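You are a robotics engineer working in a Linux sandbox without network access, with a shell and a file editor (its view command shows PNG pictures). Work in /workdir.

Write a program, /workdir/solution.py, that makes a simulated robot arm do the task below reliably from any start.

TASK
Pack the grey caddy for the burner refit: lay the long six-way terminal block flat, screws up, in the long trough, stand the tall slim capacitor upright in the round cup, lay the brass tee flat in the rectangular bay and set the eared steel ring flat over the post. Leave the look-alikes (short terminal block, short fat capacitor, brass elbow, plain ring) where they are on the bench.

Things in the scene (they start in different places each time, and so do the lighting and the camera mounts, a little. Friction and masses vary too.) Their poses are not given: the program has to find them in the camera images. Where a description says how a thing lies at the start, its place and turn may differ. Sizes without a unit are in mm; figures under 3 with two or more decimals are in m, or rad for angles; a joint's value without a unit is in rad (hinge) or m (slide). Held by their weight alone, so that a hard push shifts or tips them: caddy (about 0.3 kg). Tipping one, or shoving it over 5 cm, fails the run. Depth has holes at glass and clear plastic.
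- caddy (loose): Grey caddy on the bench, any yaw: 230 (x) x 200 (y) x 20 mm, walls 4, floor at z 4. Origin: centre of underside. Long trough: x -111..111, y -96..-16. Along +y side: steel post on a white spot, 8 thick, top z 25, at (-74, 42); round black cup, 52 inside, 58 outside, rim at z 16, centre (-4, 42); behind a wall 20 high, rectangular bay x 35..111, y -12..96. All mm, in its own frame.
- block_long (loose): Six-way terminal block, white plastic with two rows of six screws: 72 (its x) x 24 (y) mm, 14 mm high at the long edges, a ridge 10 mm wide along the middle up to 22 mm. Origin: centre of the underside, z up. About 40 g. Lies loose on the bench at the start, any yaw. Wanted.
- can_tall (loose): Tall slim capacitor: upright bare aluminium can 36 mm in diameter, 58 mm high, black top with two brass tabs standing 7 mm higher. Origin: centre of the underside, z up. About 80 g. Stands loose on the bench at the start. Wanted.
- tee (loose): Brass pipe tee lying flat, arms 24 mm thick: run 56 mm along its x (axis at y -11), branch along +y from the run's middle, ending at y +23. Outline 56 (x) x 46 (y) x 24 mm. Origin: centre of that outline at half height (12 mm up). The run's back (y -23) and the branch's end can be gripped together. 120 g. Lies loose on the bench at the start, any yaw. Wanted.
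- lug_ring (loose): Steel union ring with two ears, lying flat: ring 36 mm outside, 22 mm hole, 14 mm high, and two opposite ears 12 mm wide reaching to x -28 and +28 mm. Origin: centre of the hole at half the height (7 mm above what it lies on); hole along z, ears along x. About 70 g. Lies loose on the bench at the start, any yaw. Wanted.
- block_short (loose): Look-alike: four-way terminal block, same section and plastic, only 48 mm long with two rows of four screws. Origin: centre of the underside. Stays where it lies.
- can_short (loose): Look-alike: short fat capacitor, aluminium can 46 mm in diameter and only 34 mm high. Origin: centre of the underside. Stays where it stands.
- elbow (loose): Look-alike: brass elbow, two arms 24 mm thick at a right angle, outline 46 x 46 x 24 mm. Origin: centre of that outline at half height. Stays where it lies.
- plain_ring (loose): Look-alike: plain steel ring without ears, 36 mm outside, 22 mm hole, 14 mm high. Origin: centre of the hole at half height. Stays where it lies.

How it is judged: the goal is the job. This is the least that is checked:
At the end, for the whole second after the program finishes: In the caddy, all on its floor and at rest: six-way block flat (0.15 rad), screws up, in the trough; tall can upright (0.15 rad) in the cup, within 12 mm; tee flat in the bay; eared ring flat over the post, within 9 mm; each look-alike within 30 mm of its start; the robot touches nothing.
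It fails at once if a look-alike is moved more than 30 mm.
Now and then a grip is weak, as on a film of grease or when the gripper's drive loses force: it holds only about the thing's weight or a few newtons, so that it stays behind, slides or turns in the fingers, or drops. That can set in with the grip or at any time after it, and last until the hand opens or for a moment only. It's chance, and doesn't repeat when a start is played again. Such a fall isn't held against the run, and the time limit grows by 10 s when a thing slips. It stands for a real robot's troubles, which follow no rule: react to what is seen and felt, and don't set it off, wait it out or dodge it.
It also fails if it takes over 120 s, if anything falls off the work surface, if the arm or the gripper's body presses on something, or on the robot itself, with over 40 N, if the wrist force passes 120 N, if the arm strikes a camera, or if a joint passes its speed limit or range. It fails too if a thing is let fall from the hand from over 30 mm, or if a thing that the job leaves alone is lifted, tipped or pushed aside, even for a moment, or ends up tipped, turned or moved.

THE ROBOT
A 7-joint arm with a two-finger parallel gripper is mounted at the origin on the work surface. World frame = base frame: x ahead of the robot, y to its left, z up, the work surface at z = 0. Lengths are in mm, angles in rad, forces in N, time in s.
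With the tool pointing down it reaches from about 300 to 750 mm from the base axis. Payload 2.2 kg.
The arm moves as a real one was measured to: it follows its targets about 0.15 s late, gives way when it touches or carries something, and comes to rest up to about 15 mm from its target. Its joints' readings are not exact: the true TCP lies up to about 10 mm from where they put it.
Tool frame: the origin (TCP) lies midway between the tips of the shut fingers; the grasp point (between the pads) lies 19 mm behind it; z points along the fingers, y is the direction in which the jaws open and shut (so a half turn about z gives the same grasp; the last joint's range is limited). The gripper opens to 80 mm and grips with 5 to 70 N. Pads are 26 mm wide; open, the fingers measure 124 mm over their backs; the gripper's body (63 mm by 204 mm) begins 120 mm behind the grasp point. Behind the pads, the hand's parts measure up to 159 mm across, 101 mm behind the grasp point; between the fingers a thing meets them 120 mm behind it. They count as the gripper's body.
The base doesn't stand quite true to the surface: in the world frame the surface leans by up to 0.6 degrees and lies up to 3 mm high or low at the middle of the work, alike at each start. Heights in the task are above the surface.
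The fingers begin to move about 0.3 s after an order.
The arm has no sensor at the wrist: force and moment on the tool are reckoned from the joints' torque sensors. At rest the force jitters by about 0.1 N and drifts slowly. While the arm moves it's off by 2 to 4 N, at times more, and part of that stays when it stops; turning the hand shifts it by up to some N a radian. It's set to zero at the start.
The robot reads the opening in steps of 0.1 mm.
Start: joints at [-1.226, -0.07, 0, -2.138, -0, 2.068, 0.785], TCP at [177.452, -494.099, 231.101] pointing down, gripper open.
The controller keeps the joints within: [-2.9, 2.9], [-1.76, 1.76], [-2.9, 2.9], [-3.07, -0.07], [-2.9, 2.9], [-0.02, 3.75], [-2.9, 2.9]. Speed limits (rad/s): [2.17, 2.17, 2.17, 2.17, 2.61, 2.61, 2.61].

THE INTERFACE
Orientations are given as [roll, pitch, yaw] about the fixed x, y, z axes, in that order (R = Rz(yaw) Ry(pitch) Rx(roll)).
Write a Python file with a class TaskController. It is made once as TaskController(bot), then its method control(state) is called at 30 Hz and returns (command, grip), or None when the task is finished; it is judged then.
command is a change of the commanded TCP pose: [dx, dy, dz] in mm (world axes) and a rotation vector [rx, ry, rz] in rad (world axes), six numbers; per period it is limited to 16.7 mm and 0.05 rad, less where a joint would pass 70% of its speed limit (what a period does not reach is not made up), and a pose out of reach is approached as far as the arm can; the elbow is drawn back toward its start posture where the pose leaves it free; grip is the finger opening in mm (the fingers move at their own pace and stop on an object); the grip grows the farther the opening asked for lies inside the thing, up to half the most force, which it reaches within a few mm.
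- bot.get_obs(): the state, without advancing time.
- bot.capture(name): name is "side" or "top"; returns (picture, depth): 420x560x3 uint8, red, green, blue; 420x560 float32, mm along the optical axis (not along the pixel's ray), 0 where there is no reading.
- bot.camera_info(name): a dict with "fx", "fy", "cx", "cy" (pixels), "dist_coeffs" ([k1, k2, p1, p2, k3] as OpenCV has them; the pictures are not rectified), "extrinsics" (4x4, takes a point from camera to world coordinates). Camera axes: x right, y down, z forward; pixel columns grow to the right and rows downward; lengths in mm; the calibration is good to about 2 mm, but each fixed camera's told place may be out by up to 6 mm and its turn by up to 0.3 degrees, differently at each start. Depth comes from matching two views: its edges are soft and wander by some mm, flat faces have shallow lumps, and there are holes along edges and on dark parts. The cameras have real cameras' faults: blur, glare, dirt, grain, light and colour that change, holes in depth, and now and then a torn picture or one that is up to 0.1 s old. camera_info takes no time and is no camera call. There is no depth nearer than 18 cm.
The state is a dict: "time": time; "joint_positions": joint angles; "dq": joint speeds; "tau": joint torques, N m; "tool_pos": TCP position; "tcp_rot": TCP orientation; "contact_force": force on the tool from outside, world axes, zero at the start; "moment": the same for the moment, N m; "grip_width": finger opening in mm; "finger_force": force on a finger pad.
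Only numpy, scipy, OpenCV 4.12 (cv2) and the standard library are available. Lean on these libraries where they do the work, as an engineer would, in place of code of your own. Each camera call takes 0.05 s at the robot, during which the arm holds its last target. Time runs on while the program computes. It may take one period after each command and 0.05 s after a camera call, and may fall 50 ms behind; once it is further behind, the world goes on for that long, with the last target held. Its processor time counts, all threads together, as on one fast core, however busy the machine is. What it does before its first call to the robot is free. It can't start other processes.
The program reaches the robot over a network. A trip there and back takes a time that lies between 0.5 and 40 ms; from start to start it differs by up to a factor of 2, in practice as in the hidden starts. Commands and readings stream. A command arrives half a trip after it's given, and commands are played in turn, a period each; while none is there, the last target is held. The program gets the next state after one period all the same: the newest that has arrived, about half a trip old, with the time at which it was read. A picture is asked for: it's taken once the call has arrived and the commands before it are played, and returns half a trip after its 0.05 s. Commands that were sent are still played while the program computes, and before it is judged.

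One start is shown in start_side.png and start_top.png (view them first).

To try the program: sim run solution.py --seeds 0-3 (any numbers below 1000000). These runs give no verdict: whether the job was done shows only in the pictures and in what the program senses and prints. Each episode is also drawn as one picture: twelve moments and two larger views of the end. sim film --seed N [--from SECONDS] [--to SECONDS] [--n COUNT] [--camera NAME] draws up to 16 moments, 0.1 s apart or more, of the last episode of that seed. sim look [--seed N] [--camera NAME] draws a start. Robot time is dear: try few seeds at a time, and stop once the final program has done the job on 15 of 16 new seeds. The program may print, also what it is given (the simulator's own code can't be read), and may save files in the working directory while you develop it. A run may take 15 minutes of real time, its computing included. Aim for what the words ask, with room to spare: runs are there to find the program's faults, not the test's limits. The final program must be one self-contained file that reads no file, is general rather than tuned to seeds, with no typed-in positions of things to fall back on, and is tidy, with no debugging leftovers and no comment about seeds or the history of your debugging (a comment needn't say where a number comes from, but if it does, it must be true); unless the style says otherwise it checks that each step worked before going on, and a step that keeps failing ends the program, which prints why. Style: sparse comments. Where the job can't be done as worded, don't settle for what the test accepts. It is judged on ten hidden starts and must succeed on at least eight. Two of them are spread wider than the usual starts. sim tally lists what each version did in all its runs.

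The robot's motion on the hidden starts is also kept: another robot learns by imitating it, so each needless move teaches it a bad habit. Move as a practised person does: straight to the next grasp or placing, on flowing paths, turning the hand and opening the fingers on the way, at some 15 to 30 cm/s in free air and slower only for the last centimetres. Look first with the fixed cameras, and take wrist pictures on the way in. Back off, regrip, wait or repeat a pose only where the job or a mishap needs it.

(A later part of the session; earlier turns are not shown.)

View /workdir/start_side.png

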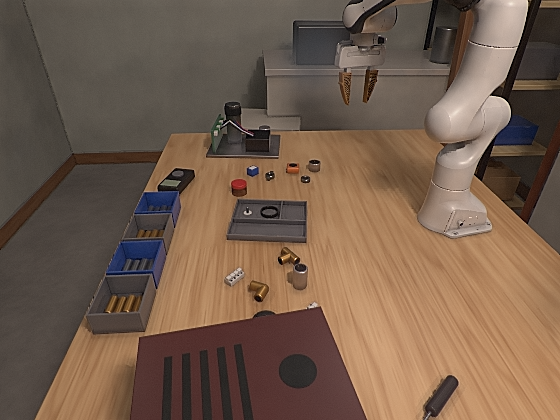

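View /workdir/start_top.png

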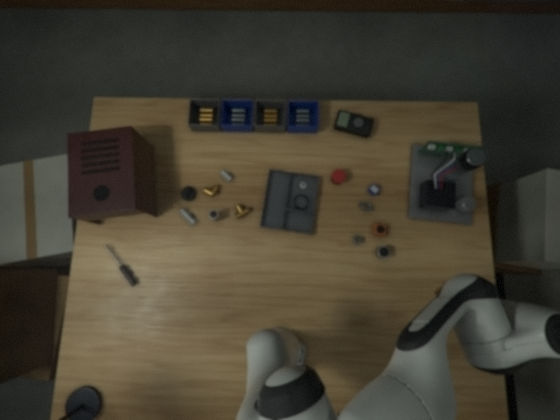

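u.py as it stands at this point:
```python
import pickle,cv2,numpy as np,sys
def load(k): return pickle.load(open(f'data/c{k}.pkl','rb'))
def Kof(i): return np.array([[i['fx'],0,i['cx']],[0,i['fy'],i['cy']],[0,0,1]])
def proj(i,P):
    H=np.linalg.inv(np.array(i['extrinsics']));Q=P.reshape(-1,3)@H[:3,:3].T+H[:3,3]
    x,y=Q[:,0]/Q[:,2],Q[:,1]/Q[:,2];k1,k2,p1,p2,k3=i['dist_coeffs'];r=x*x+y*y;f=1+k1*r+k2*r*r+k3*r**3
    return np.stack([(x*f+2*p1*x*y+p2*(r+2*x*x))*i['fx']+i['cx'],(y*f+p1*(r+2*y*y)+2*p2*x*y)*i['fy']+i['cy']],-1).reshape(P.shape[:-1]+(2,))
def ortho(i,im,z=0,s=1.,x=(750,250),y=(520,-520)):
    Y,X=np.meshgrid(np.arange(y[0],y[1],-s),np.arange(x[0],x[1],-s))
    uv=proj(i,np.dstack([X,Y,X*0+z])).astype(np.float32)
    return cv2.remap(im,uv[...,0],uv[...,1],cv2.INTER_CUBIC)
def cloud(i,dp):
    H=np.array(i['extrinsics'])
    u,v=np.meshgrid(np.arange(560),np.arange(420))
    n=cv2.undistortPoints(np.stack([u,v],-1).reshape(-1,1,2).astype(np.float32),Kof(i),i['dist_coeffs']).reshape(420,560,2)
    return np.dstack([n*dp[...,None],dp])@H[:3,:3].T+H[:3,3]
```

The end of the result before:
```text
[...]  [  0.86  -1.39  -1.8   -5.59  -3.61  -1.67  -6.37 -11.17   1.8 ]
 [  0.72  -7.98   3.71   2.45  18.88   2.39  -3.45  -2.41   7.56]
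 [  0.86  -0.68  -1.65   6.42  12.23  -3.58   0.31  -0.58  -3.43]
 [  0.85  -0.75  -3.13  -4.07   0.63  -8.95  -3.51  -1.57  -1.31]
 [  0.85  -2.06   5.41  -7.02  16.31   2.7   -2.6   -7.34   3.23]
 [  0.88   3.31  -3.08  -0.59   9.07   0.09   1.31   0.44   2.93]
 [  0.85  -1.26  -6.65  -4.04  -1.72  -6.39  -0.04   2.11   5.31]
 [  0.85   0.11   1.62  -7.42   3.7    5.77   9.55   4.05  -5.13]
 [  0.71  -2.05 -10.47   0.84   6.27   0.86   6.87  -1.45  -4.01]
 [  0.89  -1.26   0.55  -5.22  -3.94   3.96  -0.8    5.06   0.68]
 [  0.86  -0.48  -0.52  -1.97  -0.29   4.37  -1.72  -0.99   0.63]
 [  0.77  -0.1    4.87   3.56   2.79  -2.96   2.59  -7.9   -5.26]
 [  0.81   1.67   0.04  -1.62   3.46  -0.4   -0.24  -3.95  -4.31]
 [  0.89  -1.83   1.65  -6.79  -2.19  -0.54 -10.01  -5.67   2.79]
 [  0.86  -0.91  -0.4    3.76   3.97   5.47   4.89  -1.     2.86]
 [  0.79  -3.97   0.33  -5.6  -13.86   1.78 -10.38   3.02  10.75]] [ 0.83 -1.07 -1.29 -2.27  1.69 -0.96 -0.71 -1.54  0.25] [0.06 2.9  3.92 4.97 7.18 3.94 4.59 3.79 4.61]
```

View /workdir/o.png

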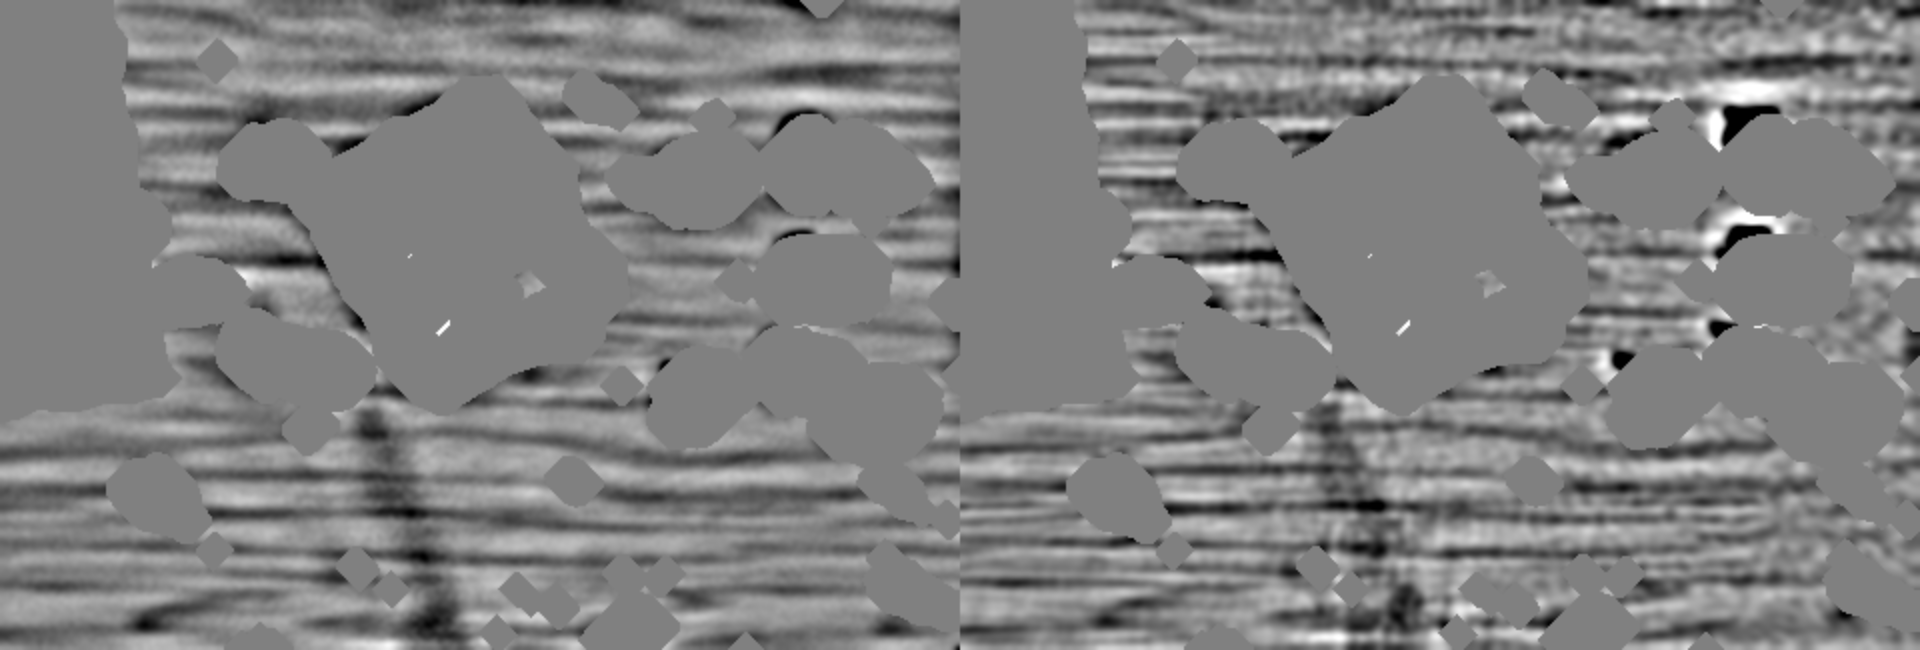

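```bash
cd /workdir; cat > v.py <<'E'
from u import *
from scipy.spatial.transform import Rotation as R
d=pickle.load(open('data/e0.pkl','rb'));i=d['side_info']
T=[]
for n,off in((7,[-6,0,-1]),(5,[-7,0,-1])):
    s=d['shots'][n];st=s['st'];Rm=R.from_euler('xyz',st['tcp_rot']).as_matrix();p=st['tool_pos']+off
    Y,Z=np.meshgrid(np.arange(-115,115,.25),np.arange(-215,10,.25))
    uv=proj(i,np.dstack([Y*0+13,Y,Z])@Rm.T+p).astype(np.float32)
    im=cv2.remap(s['side'][0][...,::-1].copy(),uv[...,0],uv[...,1],cv2.INTER_CUBIC)
    for y in range(-110,111,10):
      for z in range(-210,1,10): cv2.circle(im,((y+115)*4,(z+215)*4),2 if y%50 or z%50 else 4,(0,255,0),-1)
    T.append(im)
top=np.hstack(T);T=[]
for n in(1,3,4,6):
    s=d['shots'][n];st=s['st'];Rm=R.from_euler('xyz',st['tcp_rot']).as_matrix();p=st['tool_pos']
    uv=proj(i,p-Rm[:,2]*120).round().astype(int);dp=s['side'][1][uv[1]-57:uv[1]+58,uv[0]-57:uv[0]+58]
    z0=(np.linalg.inv(i['extrinsics'])@np.r_[p-Rm[:,2]*120,1])[2]
    c=cv2.applyColorMap(np.clip(128+(dp-z0)*1.2,0,255).astype(np.uint8),cv2.COLORMAP_TURBO);c[dp==0]=0
    T.append(cv2.resize(c,(460,460),interpolation=0))
cv2.imwrite('o.png',np.vstack([top,np.hstack(T)]))
E
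python3 v.py
```

View /workdir/o.png

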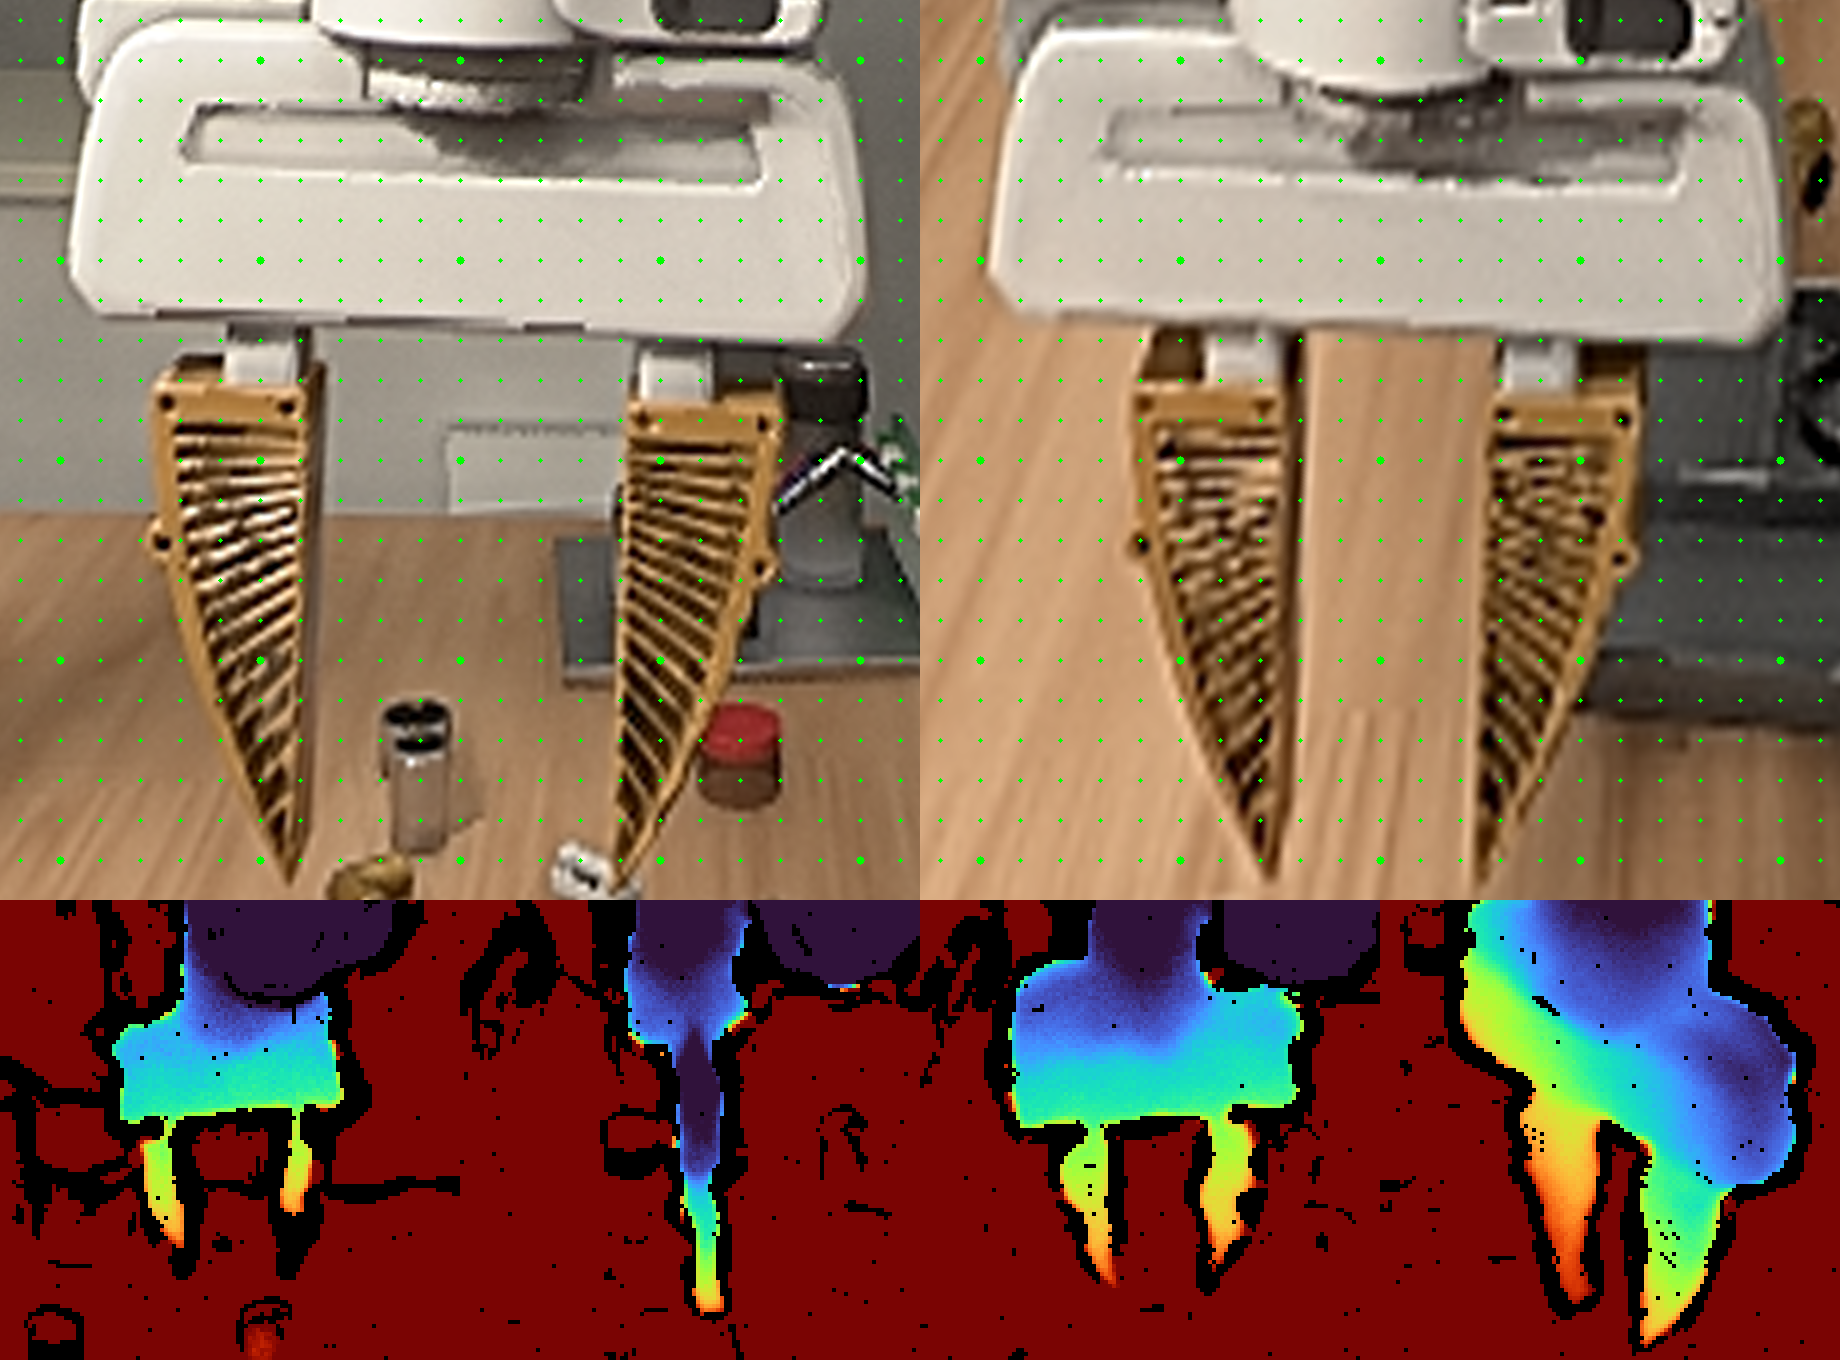

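```bash
cd /workdir; cat > p1.py <<'E'
"""Packs the caddy: finds the parts with the top camera and steers the fingers by the side camera."""
from dataclasses import dataclass

import cv2
import numpy as np
from scipy import ndimage, optimize
from scipy.spatial.transform import Rotation

cv2.setNumThreads(1)

# All positions are in the bench frame: the base frame, levelled so that the bench is z = 0.
BENCH_TILT = Rotation.from_rotvec([-0.0057, 0.0085, 0.0]).as_matrix()
BENCH_SHIFT = np.array([500.0, 0.0, 0.0]) - BENCH_TILT @ [500.0, 0.0, 2.0]


class Failure(Exception):
    pass


def rot2(angle):
    c, s = np.cos(angle), np.sin(angle)
    return np.array([[c, -s], [s, c]])


def turn(rotvec):
    return Rotation.from_rotvec(rotvec).as_matrix()


def wrap(angle, period=2 * np.pi):
    return (angle + period / 2) % period - period / 2


def at_height(xy, z):
    xy = np.asarray(xy, float)
    return np.concatenate([xy, np.broadcast_to(z, xy.shape[:-1])[..., None]], -1)


def blur(image, sigma):
    return cv2.GaussianBlur(image.astype(np.float32), (0, 0), sigma)


def masked_blur(image, mask, sigma):
    weight = mask.astype(np.float32)
    if image.ndim == 3:
        return blur(image * weight[..., None], sigma) / (blur(weight, sigma)[..., None] + 1e-6)
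    return blur(image * weight, sigma) / (blur(weight, sigma) + 1e-6)


def lookup(image, uv):
    uv = uv.astype(np.float32)
    return cv2.remap(image, uv[..., 0], uv[..., 1], cv2.INTER_LINEAR, borderMode=cv2.BORDER_REPLICATE)


def colour_features(picture):
    """Log brightness, blueness and redness; the last two hardly change in shadow."""
    r, g, b = cv2.split(np.log(picture.astype(np.float32) + 4))
    return np.dstack([(r + g + b) / 3, b - (r + g) / 2, r - g])


class Grid:
    """A raster over the bench: rows run along x, columns along y."""

    def __init__(self, x, y, step):
        self.origin, self.step = np.array([x[0], y[0]], float), step
        self.xy = np.dstack(np.meshgrid(np.arange(*x, step), np.arange(*y, step), indexing="ij")).astype(float)
        self.shape = self.xy.shape[:2]

    def lookup(self, image, xy):
        return lookup(image, ((xy - self.origin) / self.step)[..., ::-1])


WORK = Grid((200, 840), (-560, 560), 4)


class Camera:
    def __init__(self, info):
        self.focal = np.array([info["fx"], info["fy"]])
        self.centre = np.array([info["cx"], info["cy"]])
        self.distortion = np.asarray(info["dist_coeffs"], float)
        pose = np.asarray(info["extrinsics"], float)
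        self.rot, self.pos = BENCH_TILT @ pose[:3, :3], BENCH_TILT @ pose[:3, 3] + BENCH_SHIFT
        self.depth_scale = 1.0
        matrix = np.array([[info["fx"], 0, info["cx"]], [0, info["fy"], info["cy"]], [0, 0, 1]])
        pixels = np.dstack(np.meshgrid(np.arange(560.0), np.arange(420.0)))
        rays = cv2.undistortPoints(pixels.reshape(-1, 1, 2), matrix, self.distortion)
        self.rays = at_height(rays.reshape(420, 560, 2), 1.0).astype(np.float32)

    def project(self, points):
        local = (points - self.pos) @ self.rot
        xy = local[..., :2] / local[..., 2:]
        if self.distortion.any():
            k1, k2, p1, p2, k3 = self.distortion
            r2 = (xy**2).sum(-1, keepdims=True)
            xy = xy * (1 + r2 * (k1 + r2 * (k2 + r2 * k3)) + 2 * (xy @ [p2, p1])[..., None]) + r2 * [p2, p1]
        return xy * self.focal + self.centre

    def sample(self, image, xy, z=0.0):
        return lookup(image, self.project(at_height(xy, z)))

    def cloud(self, depth):
        return (self.rays * (depth * self.depth_scale)[..., None]) @ self.rot.T.astype(np.float32) + self.pos

    def level(self, depth, trust):
        """Turn the camera until the bench is level; `trust` weighs its depth against its told height."""
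        points = self.cloud(depth)[::2, ::2][depth[::2, ::2] > 0]
        points = points[(abs(points - [455, 0, 0]) < [305, 480, 30]).all(1)]
        design = at_height(points[:, :2] - self.pos[:2], 1.0)
        keep = np.ones(len(points), bool)
        for _ in range(6):
            plane = np.linalg.lstsq(design[keep], points[keep, 2], rcond=None)[0]
            misfit = points[:, 2] - design @ plane
            keep = abs(misfit) < 2 * misfit[keep].std()
        self.rot = turn([-plane[1], plane[0], 0]) @ self.rot
        measured = self.pos[2] - plane[2]
        self.pos[2] -= trust * plane[2]
        self.depth_scale *= self.pos[2] / measured

    def move(self, pivot, shift, yaw=0.0, scale=1.0):
        pivot, spin = at_height(pivot, 0.0), turn([0, 0, yaw])
        self.pos = pivot + scale * spin @ (self.pos - pivot) + at_height(shift, 0.0)
        self.rot = spin @ self.rot
        self.depth_scale *= scale


def merge_frames(frames):
    """Average frames, leaving out torn pixels and depth holes."""
    pictures = np.array([f[0] for f in frames], np.float32)
    if len(frames) > 2:
        pictures = np.sort(pictures, 0)[len(frames) // 3:-(len(frames) // 3)]
    depths = np.array([f[1] for f in frames])
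    count = (depths > 0).sum(0)
    return pictures.mean(0), np.where(2 * count >= len(frames), depths.sum(0) / np.maximum(count, 1), 0).astype(np.float32)


class View:
    """What one camera shows. `layers` holds brightness, blueness, redness and height per pixel."""

    def __init__(self, camera, picture, depth):
        self.camera, self.seen = camera, depth > 0
        self.points = camera.cloud(depth)
        height = self.points[..., 2].astype(np.float32)
        filled = masked_blur(height, self.seen, 1.5)
        self.layers = np.dstack([colour_features(picture), np.where(self.seen, height, filled)])

    def raised(self, grid):
        return blur(self.camera.sample(self.layers[..., 3].copy(), grid.xy), 4 / grid.step) > 4.5


# ---------------------------------------------------------------- the caddy

POST, CUP = np.array([-74.0, 42.0]), np.array([-4.0, 42.0])
WALLS = [((-113, -98), (113, -98)), ((-113, 98), (113, 98)), ((-113, -98), (-113, 98)),
         ((113, -98), (113, 98)), ((-113, -14), (113, -14)), ((33, -14), (33, 98))]


def box(xy, x0, x1, y0, y1):
    return (xy[..., 0] >= x0) & (xy[..., 0] <= x1) & (xy[..., 1] >= y0) & (xy[..., 1] <= y1)


def disc(xy, radius, centre=(0, 0)):
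    return np.linalg.norm(xy - centre, axis=-1) <= radius


def circle(centre, radius, count=24):
    angles = np.linspace(0, 2 * np.pi, count, endpoint=False)
    return np.asarray(centre) + radius * np.c_[np.cos(angles), np.sin(angles)]


def to_world(pose, xy):
    return np.asarray(xy, float) @ rot2(pose[2]).T + pose[:2]


def to_local(pose, xy):
    return (xy - pose[:2]) @ rot2(pose[2])


def polish(cost, start, steps):
    simplex = np.vstack([np.zeros(len(start)), np.eye(len(start))])
    found = optimize.minimize(lambda u: cost(start + u * steps), simplex[0], method="Nelder-Mead",
                              options=dict(initial_simplex=simplex, xatol=0.04, fatol=np.inf, maxfev=120))
    return start + found.x * steps, found.fun


def rough_caddy(top):
    """The caddy is the large grey rectangle on the wood; its white spot and black cup give its turn."""
    grid = Grid((200, 840), (-400, 400), 4)
    layers = top.camera.sample(top.layers, grid.xy, 14.0)
    grey = layers[..., 1] - layers[..., 2]
    grey = np.where(layers[..., 3] < 25, grey - np.median(grey), 0).astype(np.float32)
    local = Grid((-168, 169), (-168, 169), 4).xy
    best = (-np.inf,)
    for yaw in np.arange(0, np.pi, np.pi / 36):
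        xy = local @ rot2(yaw)
        inside, outer = box(xy, -115, 115, -100, 100), box(xy, -133, 133, -118, 118)
        kernel = inside / inside.sum() - (outer & ~inside) / (outer & ~inside).sum()
        score = cv2.filter2D(grey, -1, kernel.astype(np.float32), borderType=cv2.BORDER_CONSTANT)
        cell = np.unravel_index(score.argmax(), score.shape)
        if score[cell] > best[0]:
            best = (score[cell], *grid.xy[cell], yaw)
    if best[0] < 0.05:
        raise Failure("the caddy is not in view")
    bright = top.layers[..., 0].copy()

    def marks(pose):
        spot, cup = (top.camera.sample(bright, to_world(pose, c)[None], 8.0).mean()
                     for c in (circle(POST, 9), circle(CUP, 27)))
        return spot - cup

    return max((np.array(best[1:]) + [0, 0, k * np.pi / 2] for k in range(4)), key=marks)


def caddy_faces():
    """Flat faces of the caddy as (corners, normal, label); faces with one label share a colour."""
    faces = []
    for index, (a, b) in enumerate(WALLS):
        low, high = np.array(a) - 2.0, np.array(b) + 2.0
        corners = np.array([low, [high[0], low[1]], high, [low[0], high[1]]])
        faces.append((at_height(corners, 20.0), np.array([0, 0, 1.0]), 2))
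        for k, normal in enumerate([(0, -1), (1, 0), (0, 1), (-1, 0)]):
            p, q = corners[k], corners[(k + 1) % 4]
            if np.linalg.norm(p - q) > 5:
                foot = 0.0 if index < 4 and p @ normal > 0 else 4.0
                faces.append((at_height([p, q, q, p], [foot, foot, 20, 20]), at_height(normal, 0.0), 5 + k))
    return faces


class CaddyFit:
    """Fits the caddy's pose by drawing it as a camera would see it, with the colours left free."""

    FACES = caddy_faces()
    FINE = 4

    def __init__(self, view, pose, sharpness, usable=None):
        self.camera, self.sharpness = view.camera, sharpness
        rim = self.pixels(pose, at_height([(x, y) for x in (-127, 127) for y in (-112, 112)] * 2, np.repeat([0, 20], 4)))
        self.low = np.maximum(rim.min(0).astype(int), 0)
        high = np.minimum(rim.max(0).astype(int) + 2, [560, 420])
        self.size = high - self.low
        window = np.s_[self.low[1]:high[1], self.low[0]:high[0]]
        inside = cv2.fillConvexPoly(np.zeros(self.size[::-1], np.uint8), cv2.convexHull((rim - self.low).astype(np.int32)), 1)
        self.mask = (inside > 0) & (view.layers[window][..., 3] < 30)
        if usable is not None:
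            self.mask &= usable[window]
        self.data = (blur(view.layers[window][..., :2], 0.6) * [1.0, 2.0])[self.mask]

    def pixels(self, pose, points):
        return self.camera.project(at_height(to_world(pose, points[:, :2]), points[:, 2]))

    def draw(self, pose):
        labels = np.zeros(self.size[::-1] * self.FINE, np.uint8)

        def fill(points, label):
            uv = (self.pixels(pose, points) - self.low + 0.5) * self.FINE - 0.5
            cv2.fillConvexPoly(labels, cv2.convexHull(np.round(uv * 16).astype(np.int32)), label, shift=4)

        eye = at_height(to_local(pose, self.camera.pos[:2]), self.camera.pos[2])
        fill(at_height([(-115, -100), (115, -100), (115, 100), (-115, 100)], 4.0), 1)
        fill(at_height(circle(POST, 14), 4.0), 3)
        for z in (4.0, 8.0, 12.0, 16.0):
            uv = (self.pixels(pose, at_height(circle(CUP, 27.5), z)) - self.low + 0.5) * self.FINE - 0.5
            cv2.polylines(labels, [np.round(uv * 16).astype(np.int32)], True, 4, 3, shift=4)
        fill(at_height(np.tile(circle(POST, 4, 8), (2, 1)), np.repeat([4.0, 25.0], 8)), 9)
        for corners, normal, label in sorted(self.FACES, key=lambda face: face[2] == 2):
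            if (eye - corners[0]) @ normal > 0:
                fill(corners, label)
        shares = [cv2.resize(cv2.compare(labels, k, cv2.CMP_EQ), tuple(self.size), interpolation=cv2.INTER_AREA) for k in range(10)]
        return blur(np.dstack(shares), self.sharpness)[self.mask] / 255

    def refine(self, pose, rounds):
        steps = np.diag([1.5, 1.5, 0.012])
        for _ in range(rounds):
            shares = self.draw(pose)
            colours = np.linalg.solve(shares.T @ shares + 1e-3 * np.eye(10), shares.T @ self.data)
            misfit = (self.data - shares @ colours).ravel()
            slopes = np.stack([((self.draw(pose + s) - self.draw(pose - s)) @ colours).ravel() / 2 for s in steps], 1)
            weight = 1 / np.sqrt(1 + (misfit / (2 * misfit.std())) ** 2)
            pose = pose + 1.3 * np.linalg.lstsq(slopes * weight[:, None], misfit * weight, rcond=None)[0] @ steps
        return pose


def match_grain(top, side):
    """Turn and scale the side camera until the wood grain, which runs along y, matches the top view."""
    grid = Grid((150, 800), (-480, 480), 2.5)
    bare = ~ndimage.binary_dilation(top.raised(grid) | side.raised(grid), iterations=7)

    def grain(view, sigma):
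        bright = view.camera.sample(view.layers[..., 0].copy(), grid.xy)
        return np.clip(masked_blur(bright, bare, sigma) - masked_blur(bright, bare, 6), -0.06, 0.06)

    wanted, got = grain(top, 0.8), grain(side, 1.6)
    got *= wanted[bare].std() / got[bare].std()
    pivot = np.array([500.0, 0.0])
    arm = grid.xy - pivot
    terms = np.dstack([np.ones(grid.shape), -arm[..., 1], arm[..., 0]])
    prior = np.diag(1 / np.array([6.0, 0.005, 0.004]) ** 2)
    fit = np.zeros(3)
    for _ in range(8):
        moved = grid.lookup(got, grid.xy - (terms @ fit)[..., None] * [1, 0])
        slopes = (np.gradient(moved + wanted, 2 * grid.step, axis=0)[..., None] * terms)[bare]
        misfit = (moved - wanted)[bare]
        noise = 60 * misfit.var()
        fit += np.linalg.solve(slopes.T @ slopes / noise + prior, slopes.T @ misfit / noise - prior @ fit)
    side.camera.move(pivot, (fit[0], 0.0), fit[1], 1 + fit[2])
    return fit
E
cat > t1.py <<'E'
from p1 import *
import pickle,time
def setup(k):
    d=pickle.load(open(f'data/c{k}.pkl','rb'));V={}
    for c,tr in(('top',.35),('side',.85)):
        cam=Camera(d[c+'_info']);pic,dp=merge_frames(d[c]);cam.level(dp,tr);V[c]=View(cam,pic,dp);V[c].pic=pic
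    return V['top'],V['side']
if __name__=='__main__':
  np.set_printoptions(suppress=True,precision=2,linewidth=150);T=[];A=[]
  for k in range(36):
    t=[time.process_time()];top,side=setup(k);t+=[time.process_time()]
    p0=rough_caddy(top);t+=[time.process_time()];f=CaddyFit(top,p0,1.3);p1=f.refine(p0,4);p1b=f.refine(p1,3);t+=[time.process_time()]
    g=match_grain(top,side);t+=[time.process_time()]
    f=CaddyFit(side,p1,.8);p2=f.refine(p1,6);p2b=f.refine(p2,4);t+=[time.process_time()]
    S=[1,1,100];A.append((p2b-p1b)*S)
    print(k,p1b,(p1-p0)*S,(p1b-p1)*S,g*[1,1e3,1e3],(p2b-p1b)*S,(p2b-p2)*S)
    if k<8:
      for v,p in((top,p1b),(side,p2b)):
        c=v.camera.project(at_height(p[:2],10));F=5.5 if v is top else 4.2;M=np.array([[F,0,230-F*c[0]],[0,F,230-F*c[1]]])
        im=cv2.warpAffine(v.pic[...,::-1].astype(np.uint8),M,(460,460),flags=cv2.INTER_CUBIC)
        for P in [at_height(np.linspace(a,b,12),20.) for a,b in WALLS]+[at_height(circle(POST,14,10),4.),at_height(circle(CUP,27.5,12),16.),at_height([POST],25.)]:
            for q in v.camera.project(at_height(to_world(p,P[:,:2]),P[:,2])): cv2.circle(im,tuple((M@np.r_[q,1]).round().astype(int).tolist()),1,(0,255,0),-1)
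        T.append(im)
  print(np.diff(t),np.mean(A,0),np.std(A,0))
  cv2.imwrite('o.png',np.vstack([np.hstack(T[i:i+4]) for i in(0,4,8,12)]))
E
export OMP_NUM_THREADS=1 OPENBLAS_NUM_THREADS=1; python3 t1.py
```

View /workdir/o.png

```text
0 [632.36  30.17   3.25] [ 0.44 -0.98  2.2 ] [-0.08 -0.86  0.27] [ 3.06 -3.39 -3.12] [-0.47  4.66 -1.24] [ 0.02 -0.01 -0.04]
1 [553.36  34.58   3.63] [ 1.33  2.35 -3.64] [0.04 0.23 0.19] [-6.65 -8.01 -3.94] [-0.99 -5.13  1.34] [-0.06 -0.08  0.04]
2 [516.13 -48.03   3.72] [ 0.18 -3.93 -3.33] [-0.05 -0.1  -0.07] [-2.   -2.77  5.93] [2.13 8.87 0.01] [ 0.12 -0.13  0.  ]
3 [608.31  94.2    0.52] [ 0.05  2.11 -0.62] [0.26 0.08 0.53] [1.55 1.97 1.38] [ 2.28  9.22 -0.55] [-0.04 -0.08 -0.15]
4 [457.46 105.36   2.82] [-2.21 -2.52  2.62] [-0.33 -0.13  0.16] [-4.23  2.3   4.72] [-3.46  3.51 -0.42] [ 0.04 -0.05 -0.07]
5 [490.99  99.37   5.49] [-0.86 -0.51 -0.34] [-0.16 -0.12 -0.1 ] [1.02 5.04 5.3 ] [-1.19  6.97  0.46] [-0.08  0.1   0.02]
6 [658.9  -68.16   4.93] [-1.2   0.01 -4.21] [ 0.09 -0.17  0.13] [-1.88 -4.75 -3.17] [-0.15  1.36  0.19] [-0.05  0.15 -0.06]
7 [598.85   5.49   4.56] [-0.83 -1.83  1.67] [-0.32 -0.68  0.21] [-7.7  -1.81 -5.76] [ 3.31 -3.13  0.06] [ 0.16 -0.07  0.05]
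8 [468.17  11.22   1.8 ] [ 0.26 -0.59 -2.66] [-0.09 -0.19 -0.1 ] [ 4.48 -2.81 -1.6 ] [-1.25 -3.69  0.15] [-0.04 -0.06  0.01]
9 [559.    25.39   1.74] [-1.01 -2.17 -0.89] [ 0.01 -0.44  0.1 ] [ 0.77 -6.59  1.49] [-1.13  3.06  0.11] [-0.    0.05  0.01]
10 [ 603.6  -140.81    4.08] [-0.64 -1.42 -2.14] [ 0.24  0.62 -0.1 ] [-3.7  -3.99  0.74] [-1.32 13.87 -0.08] [-0.    0.19  0.06]
11 [505.56 -60.77   3.34] [-2.12 -1.22  2.  ] [-0.32  0.45  0.28] [-9.04  0.24 -5.6 ] [-0.98 -6.3  -0.97] [-0.09 -0.07  0.08]
12 [436.1   74.47   4.26] [-3.68  2.33 -1.11] [-0.22  0.14 -0.23] [-6.61 -8.66 -0.83] [1.57 0.46 0.11] [-0.   -0.01 -0.  ]
13 [647.48  10.23   4.78] [-0.49 -1.45 -1.8 ] [-0.03 -0.33 -0.13] [ 0.88 -1.63  2.89] [0.3  1.69 0.31] [0.   0.02 0.  ]
14 [634.47  73.58   2.26] [-1.66  1.49 -0.43] [ 0.13  0.09 -0.24] [-4.7   0.72  0.92] [ 1.63 -5.96  0.37] [-0.04 -0.06  0.1 ]
15 [463.73  14.57   3.42] [-3.88  1.88  1.67] [-0.39  0.7  -0.11] [6.42 3.06 0.95] [ 2.04 -0.4   0.75] [-0.   -0.02  0.01]
16 [591.48  17.68   5.33] [-0.3   1.46  0.4 ] [-0.22  0.22  0.03] [-7.67 -5.53  1.68] [ 0.18 -3.59 -0.31] [-0.25 -0.37 -0.24]
17 [614.97  76.98   5.45] [-0.94  1.02  4.05] [-0.09 -0.03 -0.05] [-3.53 -1.09 -0.39] [-1.16 -0.28  0.29] [ 0.02 -0.01 -0.01]
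18 [450.27  13.09   3.66] [-1.36  0.78  0.01] [-0.37  0.31 -0.57] [-0.62 -0.96 -0.84] [-1.06  4.64  0.17] [-0.18  0.11 -0.08]
19 [634.45  54.68   3.52] [-1.56  2.26  3.16] [0.02 0.42 0.27] [-1.59  0.91 -2.66] [ 0.75 -6.1  -0.22] [-0.05 -0.22  0.03]
20 [488.05 -11.4    0.15] [ 0.08  0.43 -2.64] [-0.03  0.17  0.16] [-2.68 -1.44  0.88] [-0.81 -0.85 -0.86] [ 0.   -0.01  0.01]
21 [629.4   39.81   3.7 ] [ 1.63 -0.16  3.41] [-0.24 -0.03 -0.42] [5.09 1.04 0.22] [-0.23  0.9   0.99] [-0.02  0.05 -0.03]
22 [576.7  -33.59   0.96] [ 0.87 -1.64  0.31] [-0.17  0.05 -0.06] [-2.12 -4.08  2.09] [ 2.47  3.04 -0.55] [ 0.01 -0.03 -0.  ]
23 [467.49 -93.94   3.84] [-3.84 -0.97  0.43] [-0.67 -0.97 -0.14] [-3.8  -9.22  2.8 ] [2.62 2.52 0.88] [-0.   -0.02 -0.07]
24 [ 661.78 -120.64    5.17] [ 2.27 -0.76  2.5 ] [-0.49  0.12  0.1 ] [ 5.24  3.16 -3.08] [0.68 0.95 0.37] [ 0.03 -0.    0.02]
25 [581.99  43.75   0.04] [-2.17 -3.73  3.5 ] [ 0.16 -0.52  0.56] [-2.92 -0.16 -4.19] [ 0.49 -3.27  0.36] [ 0.   -0.01  0.03]
26 [506.33  59.46   1.34] [-1.67 -0.23  1.62] [ 0.   -0.31  1.25] [-6.47 -6.64 -4.25] [-0.76 -0.24 -0.66] [-0.01 -0.   -0.04]
27 [580.85 -26.15   5.47] [0.69 1.76 5.05] [0.16 0.09 0.56] [ 1.87  6.53 -5.37] [ 2.36 -1.16 -0.88] [ 0.   -0.    0.02]
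28 [609.51  76.55   0.59] [-2.36  0.41 -2.62] [-0.13  0.13  0.37] [-11.72  -0.63  -4.87] [ 1.36  0.24 -0.61] [-0.04  0.04 -0.04]
29 [531.91  -7.83   4.81] [-3.84 -3.01  1.09] [-0.25 -0.82  0.08] [0.94 4.16 2.15] [1.74 5.89 0.01] [0.01 0.01 0.02]
30 [644.75  51.62   3.35] [-2.68  2.79  3.29] [-0.57  0.82 -0.05] [-0.61  6.31  0.44] [ 4.03 -6.35  0.34] [ 0.3  -0.47 -0.11]
31 [626.35  77.87   6.11] [ 2.27  1.77 -0.13] [ 0.08  0.09 -0.09] [ 3.82 -2.94 -1.21] [-1.36  1.7   0.85] [ 0.01 -0.    0.02]
32 [533.75  43.05   5.17] [-2.21 -1.05  1.88] [-0.04  0.1   0.21] [-0.47 -0.71  2.44] [ 1.23 -1.49 -0.03] [-0.01  0.01  0.  ]
33 [489.35 -25.58   4.75] [ 1.27 -1.26  3.19] [ 0.09 -0.32  0.18] [ 1.52 -0.62  5.72] [-0.83  3.8  -0.53] [0.01 0.   0.02]
34 [594.79  19.05   0.95] [-1.25 -1.38 -0.89] [0.04 0.43 0.27] [-0.35  5.76 -9.04] [ 2.85 -2.84 -0.27] [ 0.14 -0.19 -0.05]
35 [596.18  -4.08   2.81] [ 4.24 -0.29  1.23] [-0.06  0.21  0.12] [1.6  1.54 2.25] [-0.44  1.2  -0.13] [0.   0.01 0.07]
[0.28 0.14 0.32 0.14 0.51] [ 0.46  0.77 -0.  ] [1.66 4.6  0.58]
```

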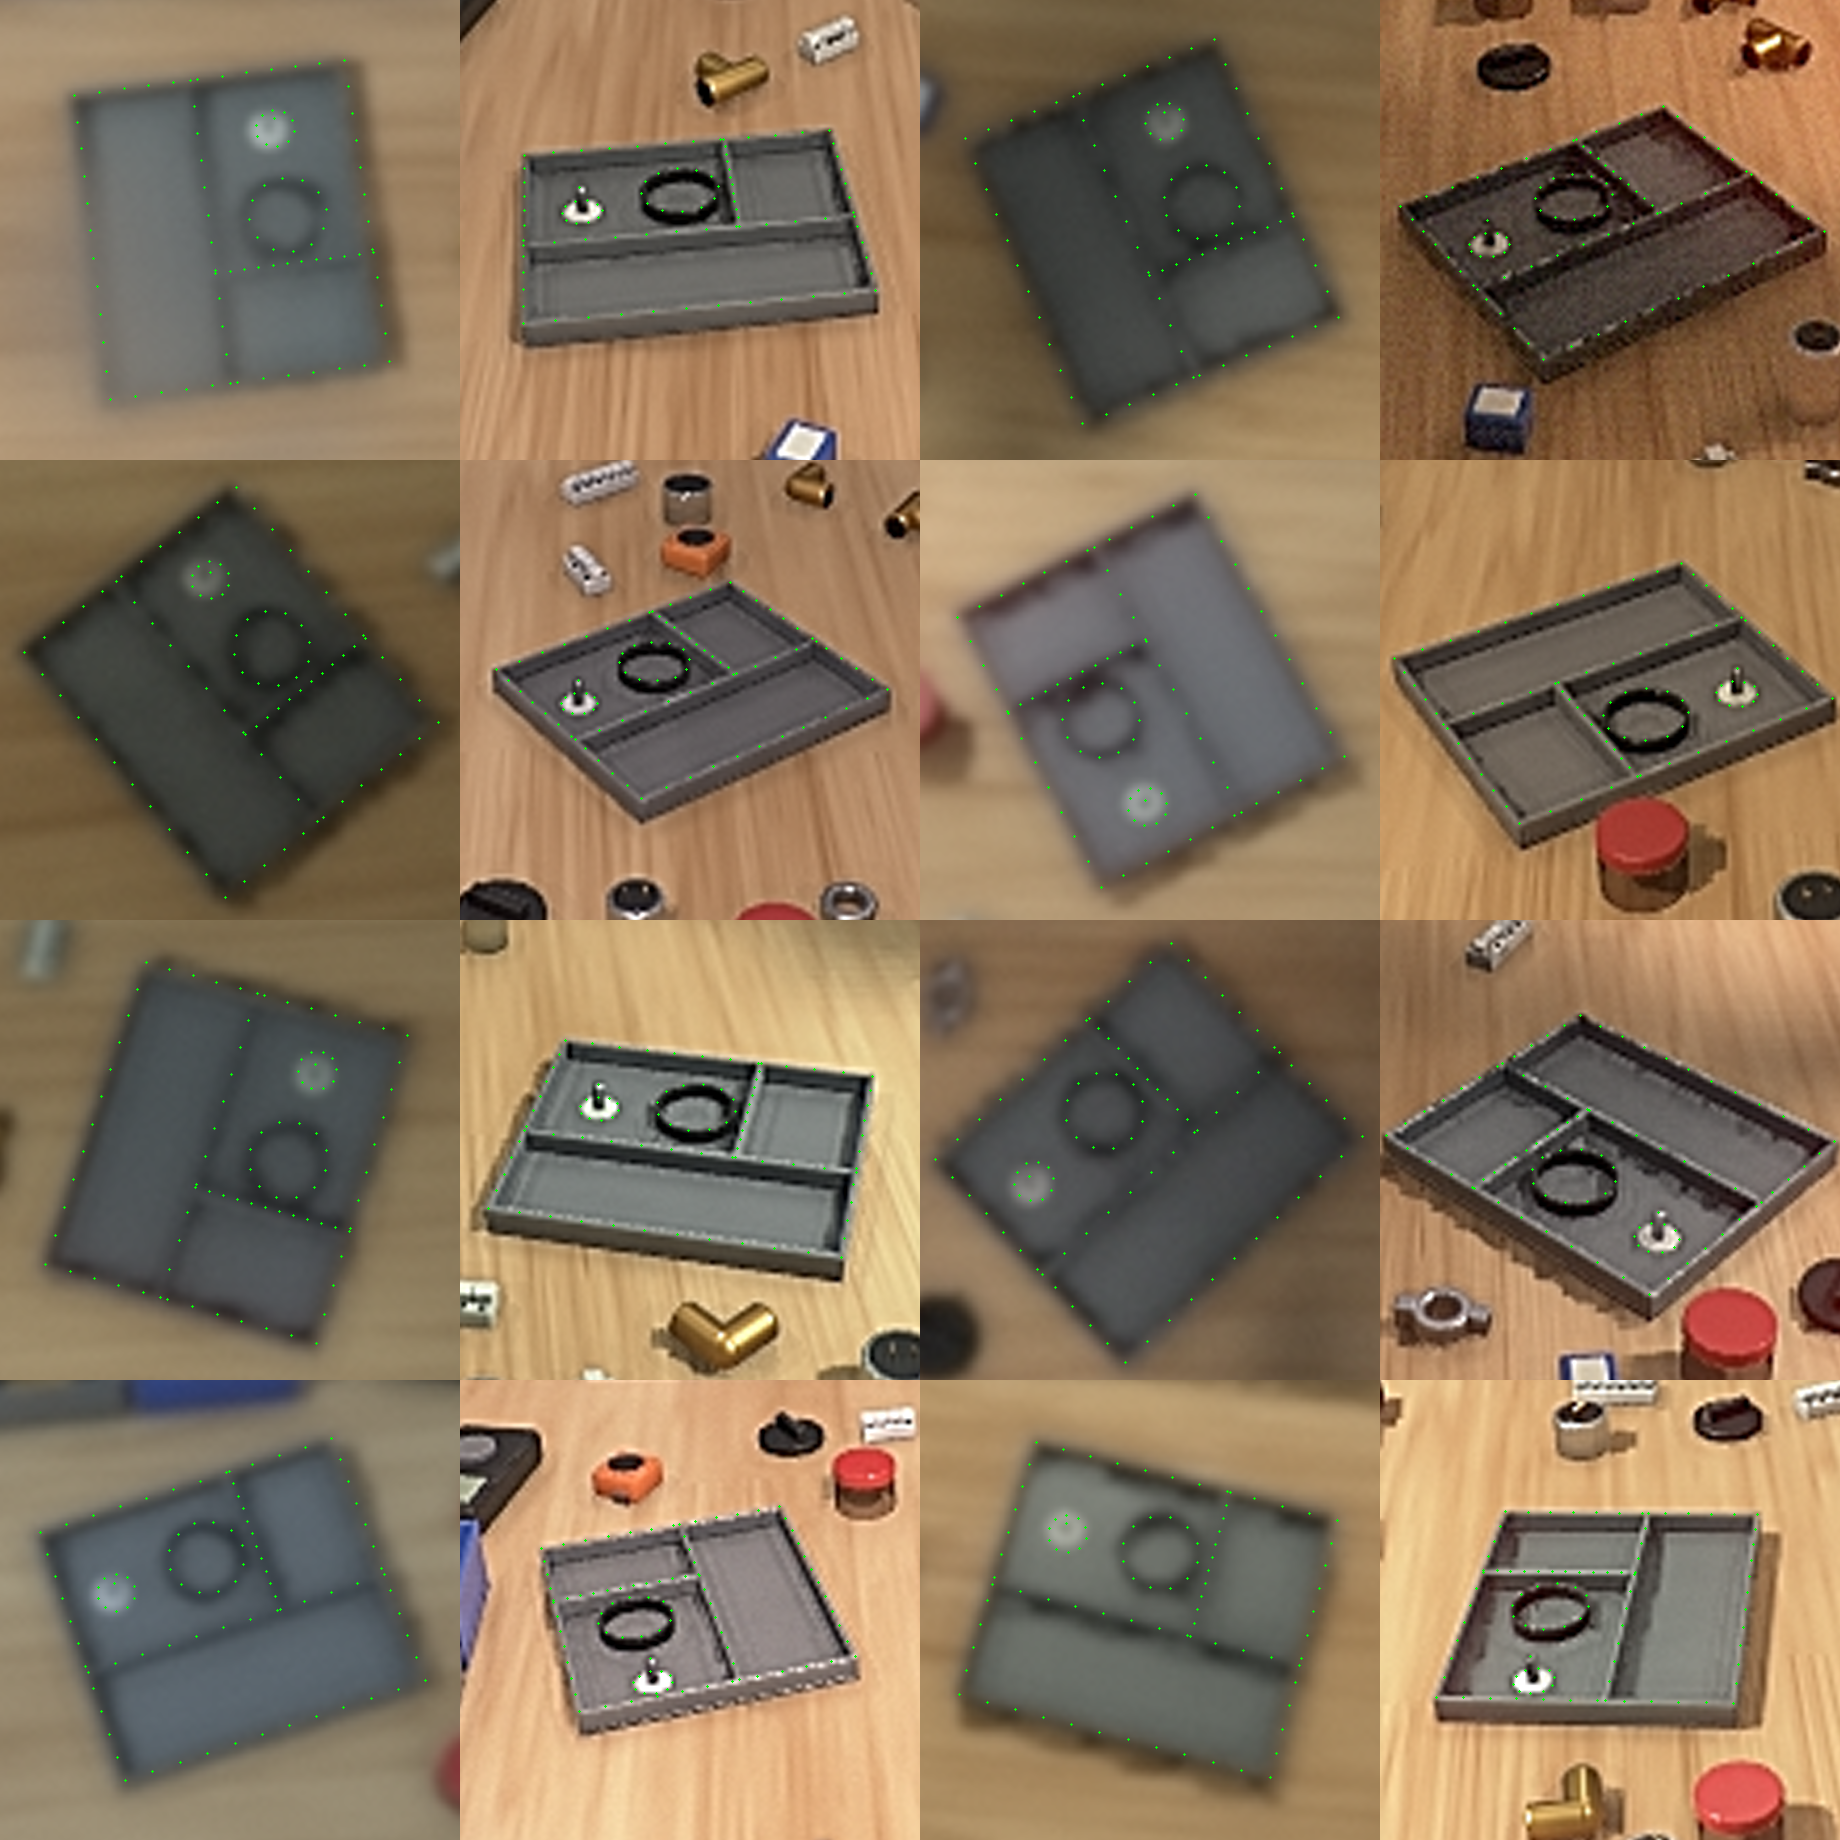

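```bash
cd /workdir; export OMP_NUM_THREADS=1 OPENBLAS_NUM_THREADS=1; cat > t2.py <<'E'
from t1 import *
from multiprocessing import Pool
def one(k):
    top,side=setup(k);p0=rough_caddy(top);g=match_grain(top,side)
    p2=CaddyFit(side,p0,.8).refine(p0,10);out=[]
    for wl,ws,sh in((1,1,1.3),(0,0,1.5),(0,0,2.),(.15,1,1.5),(0,1,1.5),(0,.4,1.5)):
        f=CaddyFit(top,p0,sh)
        win=np.s_[f.low[1]:f.low[1]+f.size[1],f.low[0]:f.low[0]+f.size[0]]
        L=top.layers[win][f.mask];loc=to_local(p0,top.points[win][f.mask][:,:2])
        f.data=np.c_[L[:,0]*wl,(L[:,1]-L[:,2])*2]
        p=f.refine(p0,6)
        if ws and wl<1:
            b=top.layers[...,0].copy();xy=Grid((-24,25),(-24,25),2).xy;w=disc(xy,24);T=blur(disc(xy,14)&~disc(xy,4),2.5)[w];T-=T.mean()
            c,_=polish(lambda c:-top.camera.sample(b,xy+c,4.)[w]@T,to_world(p,POST),2.)
            p[:2]+=(c-to_world(p,POST))*ws
            out.append(np.r_[to_world(p2,POST)-to_world(p,POST),(p2-p)[2]*100])
        else: out.append((p2-p)*[1,1,100])
    return out
A=np.array(Pool(4).map(one,range(36)));np.set_printoptions(suppress=True,precision=2);print(A.mean(0),A.std(0),(A[:,2]-A[:,4]).std(0),(A[:,2]-A[:,4]).mean(0),sep='\n')
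E
python3 t2.py
```

```text
[[ 0.2   0.62  0.03]
 [-0.44  0.11 -0.01]
 [-0.51  0.06  0.01]
 [ 0.34  0.18  0.02]
 [ 0.34  0.18 -0.01]
 [-0.14  0.11 -0.01]]
[[1.44 4.32 0.39]
 [1.43 4.1  0.36]
 [1.53 4.15 0.38]
 [1.46 4.02 0.33]
 [1.47 4.01 0.36]
 [1.14 3.92 0.36]]
[1.91 2.2  0.27]
[-0.84 -0.13  0.02]
```

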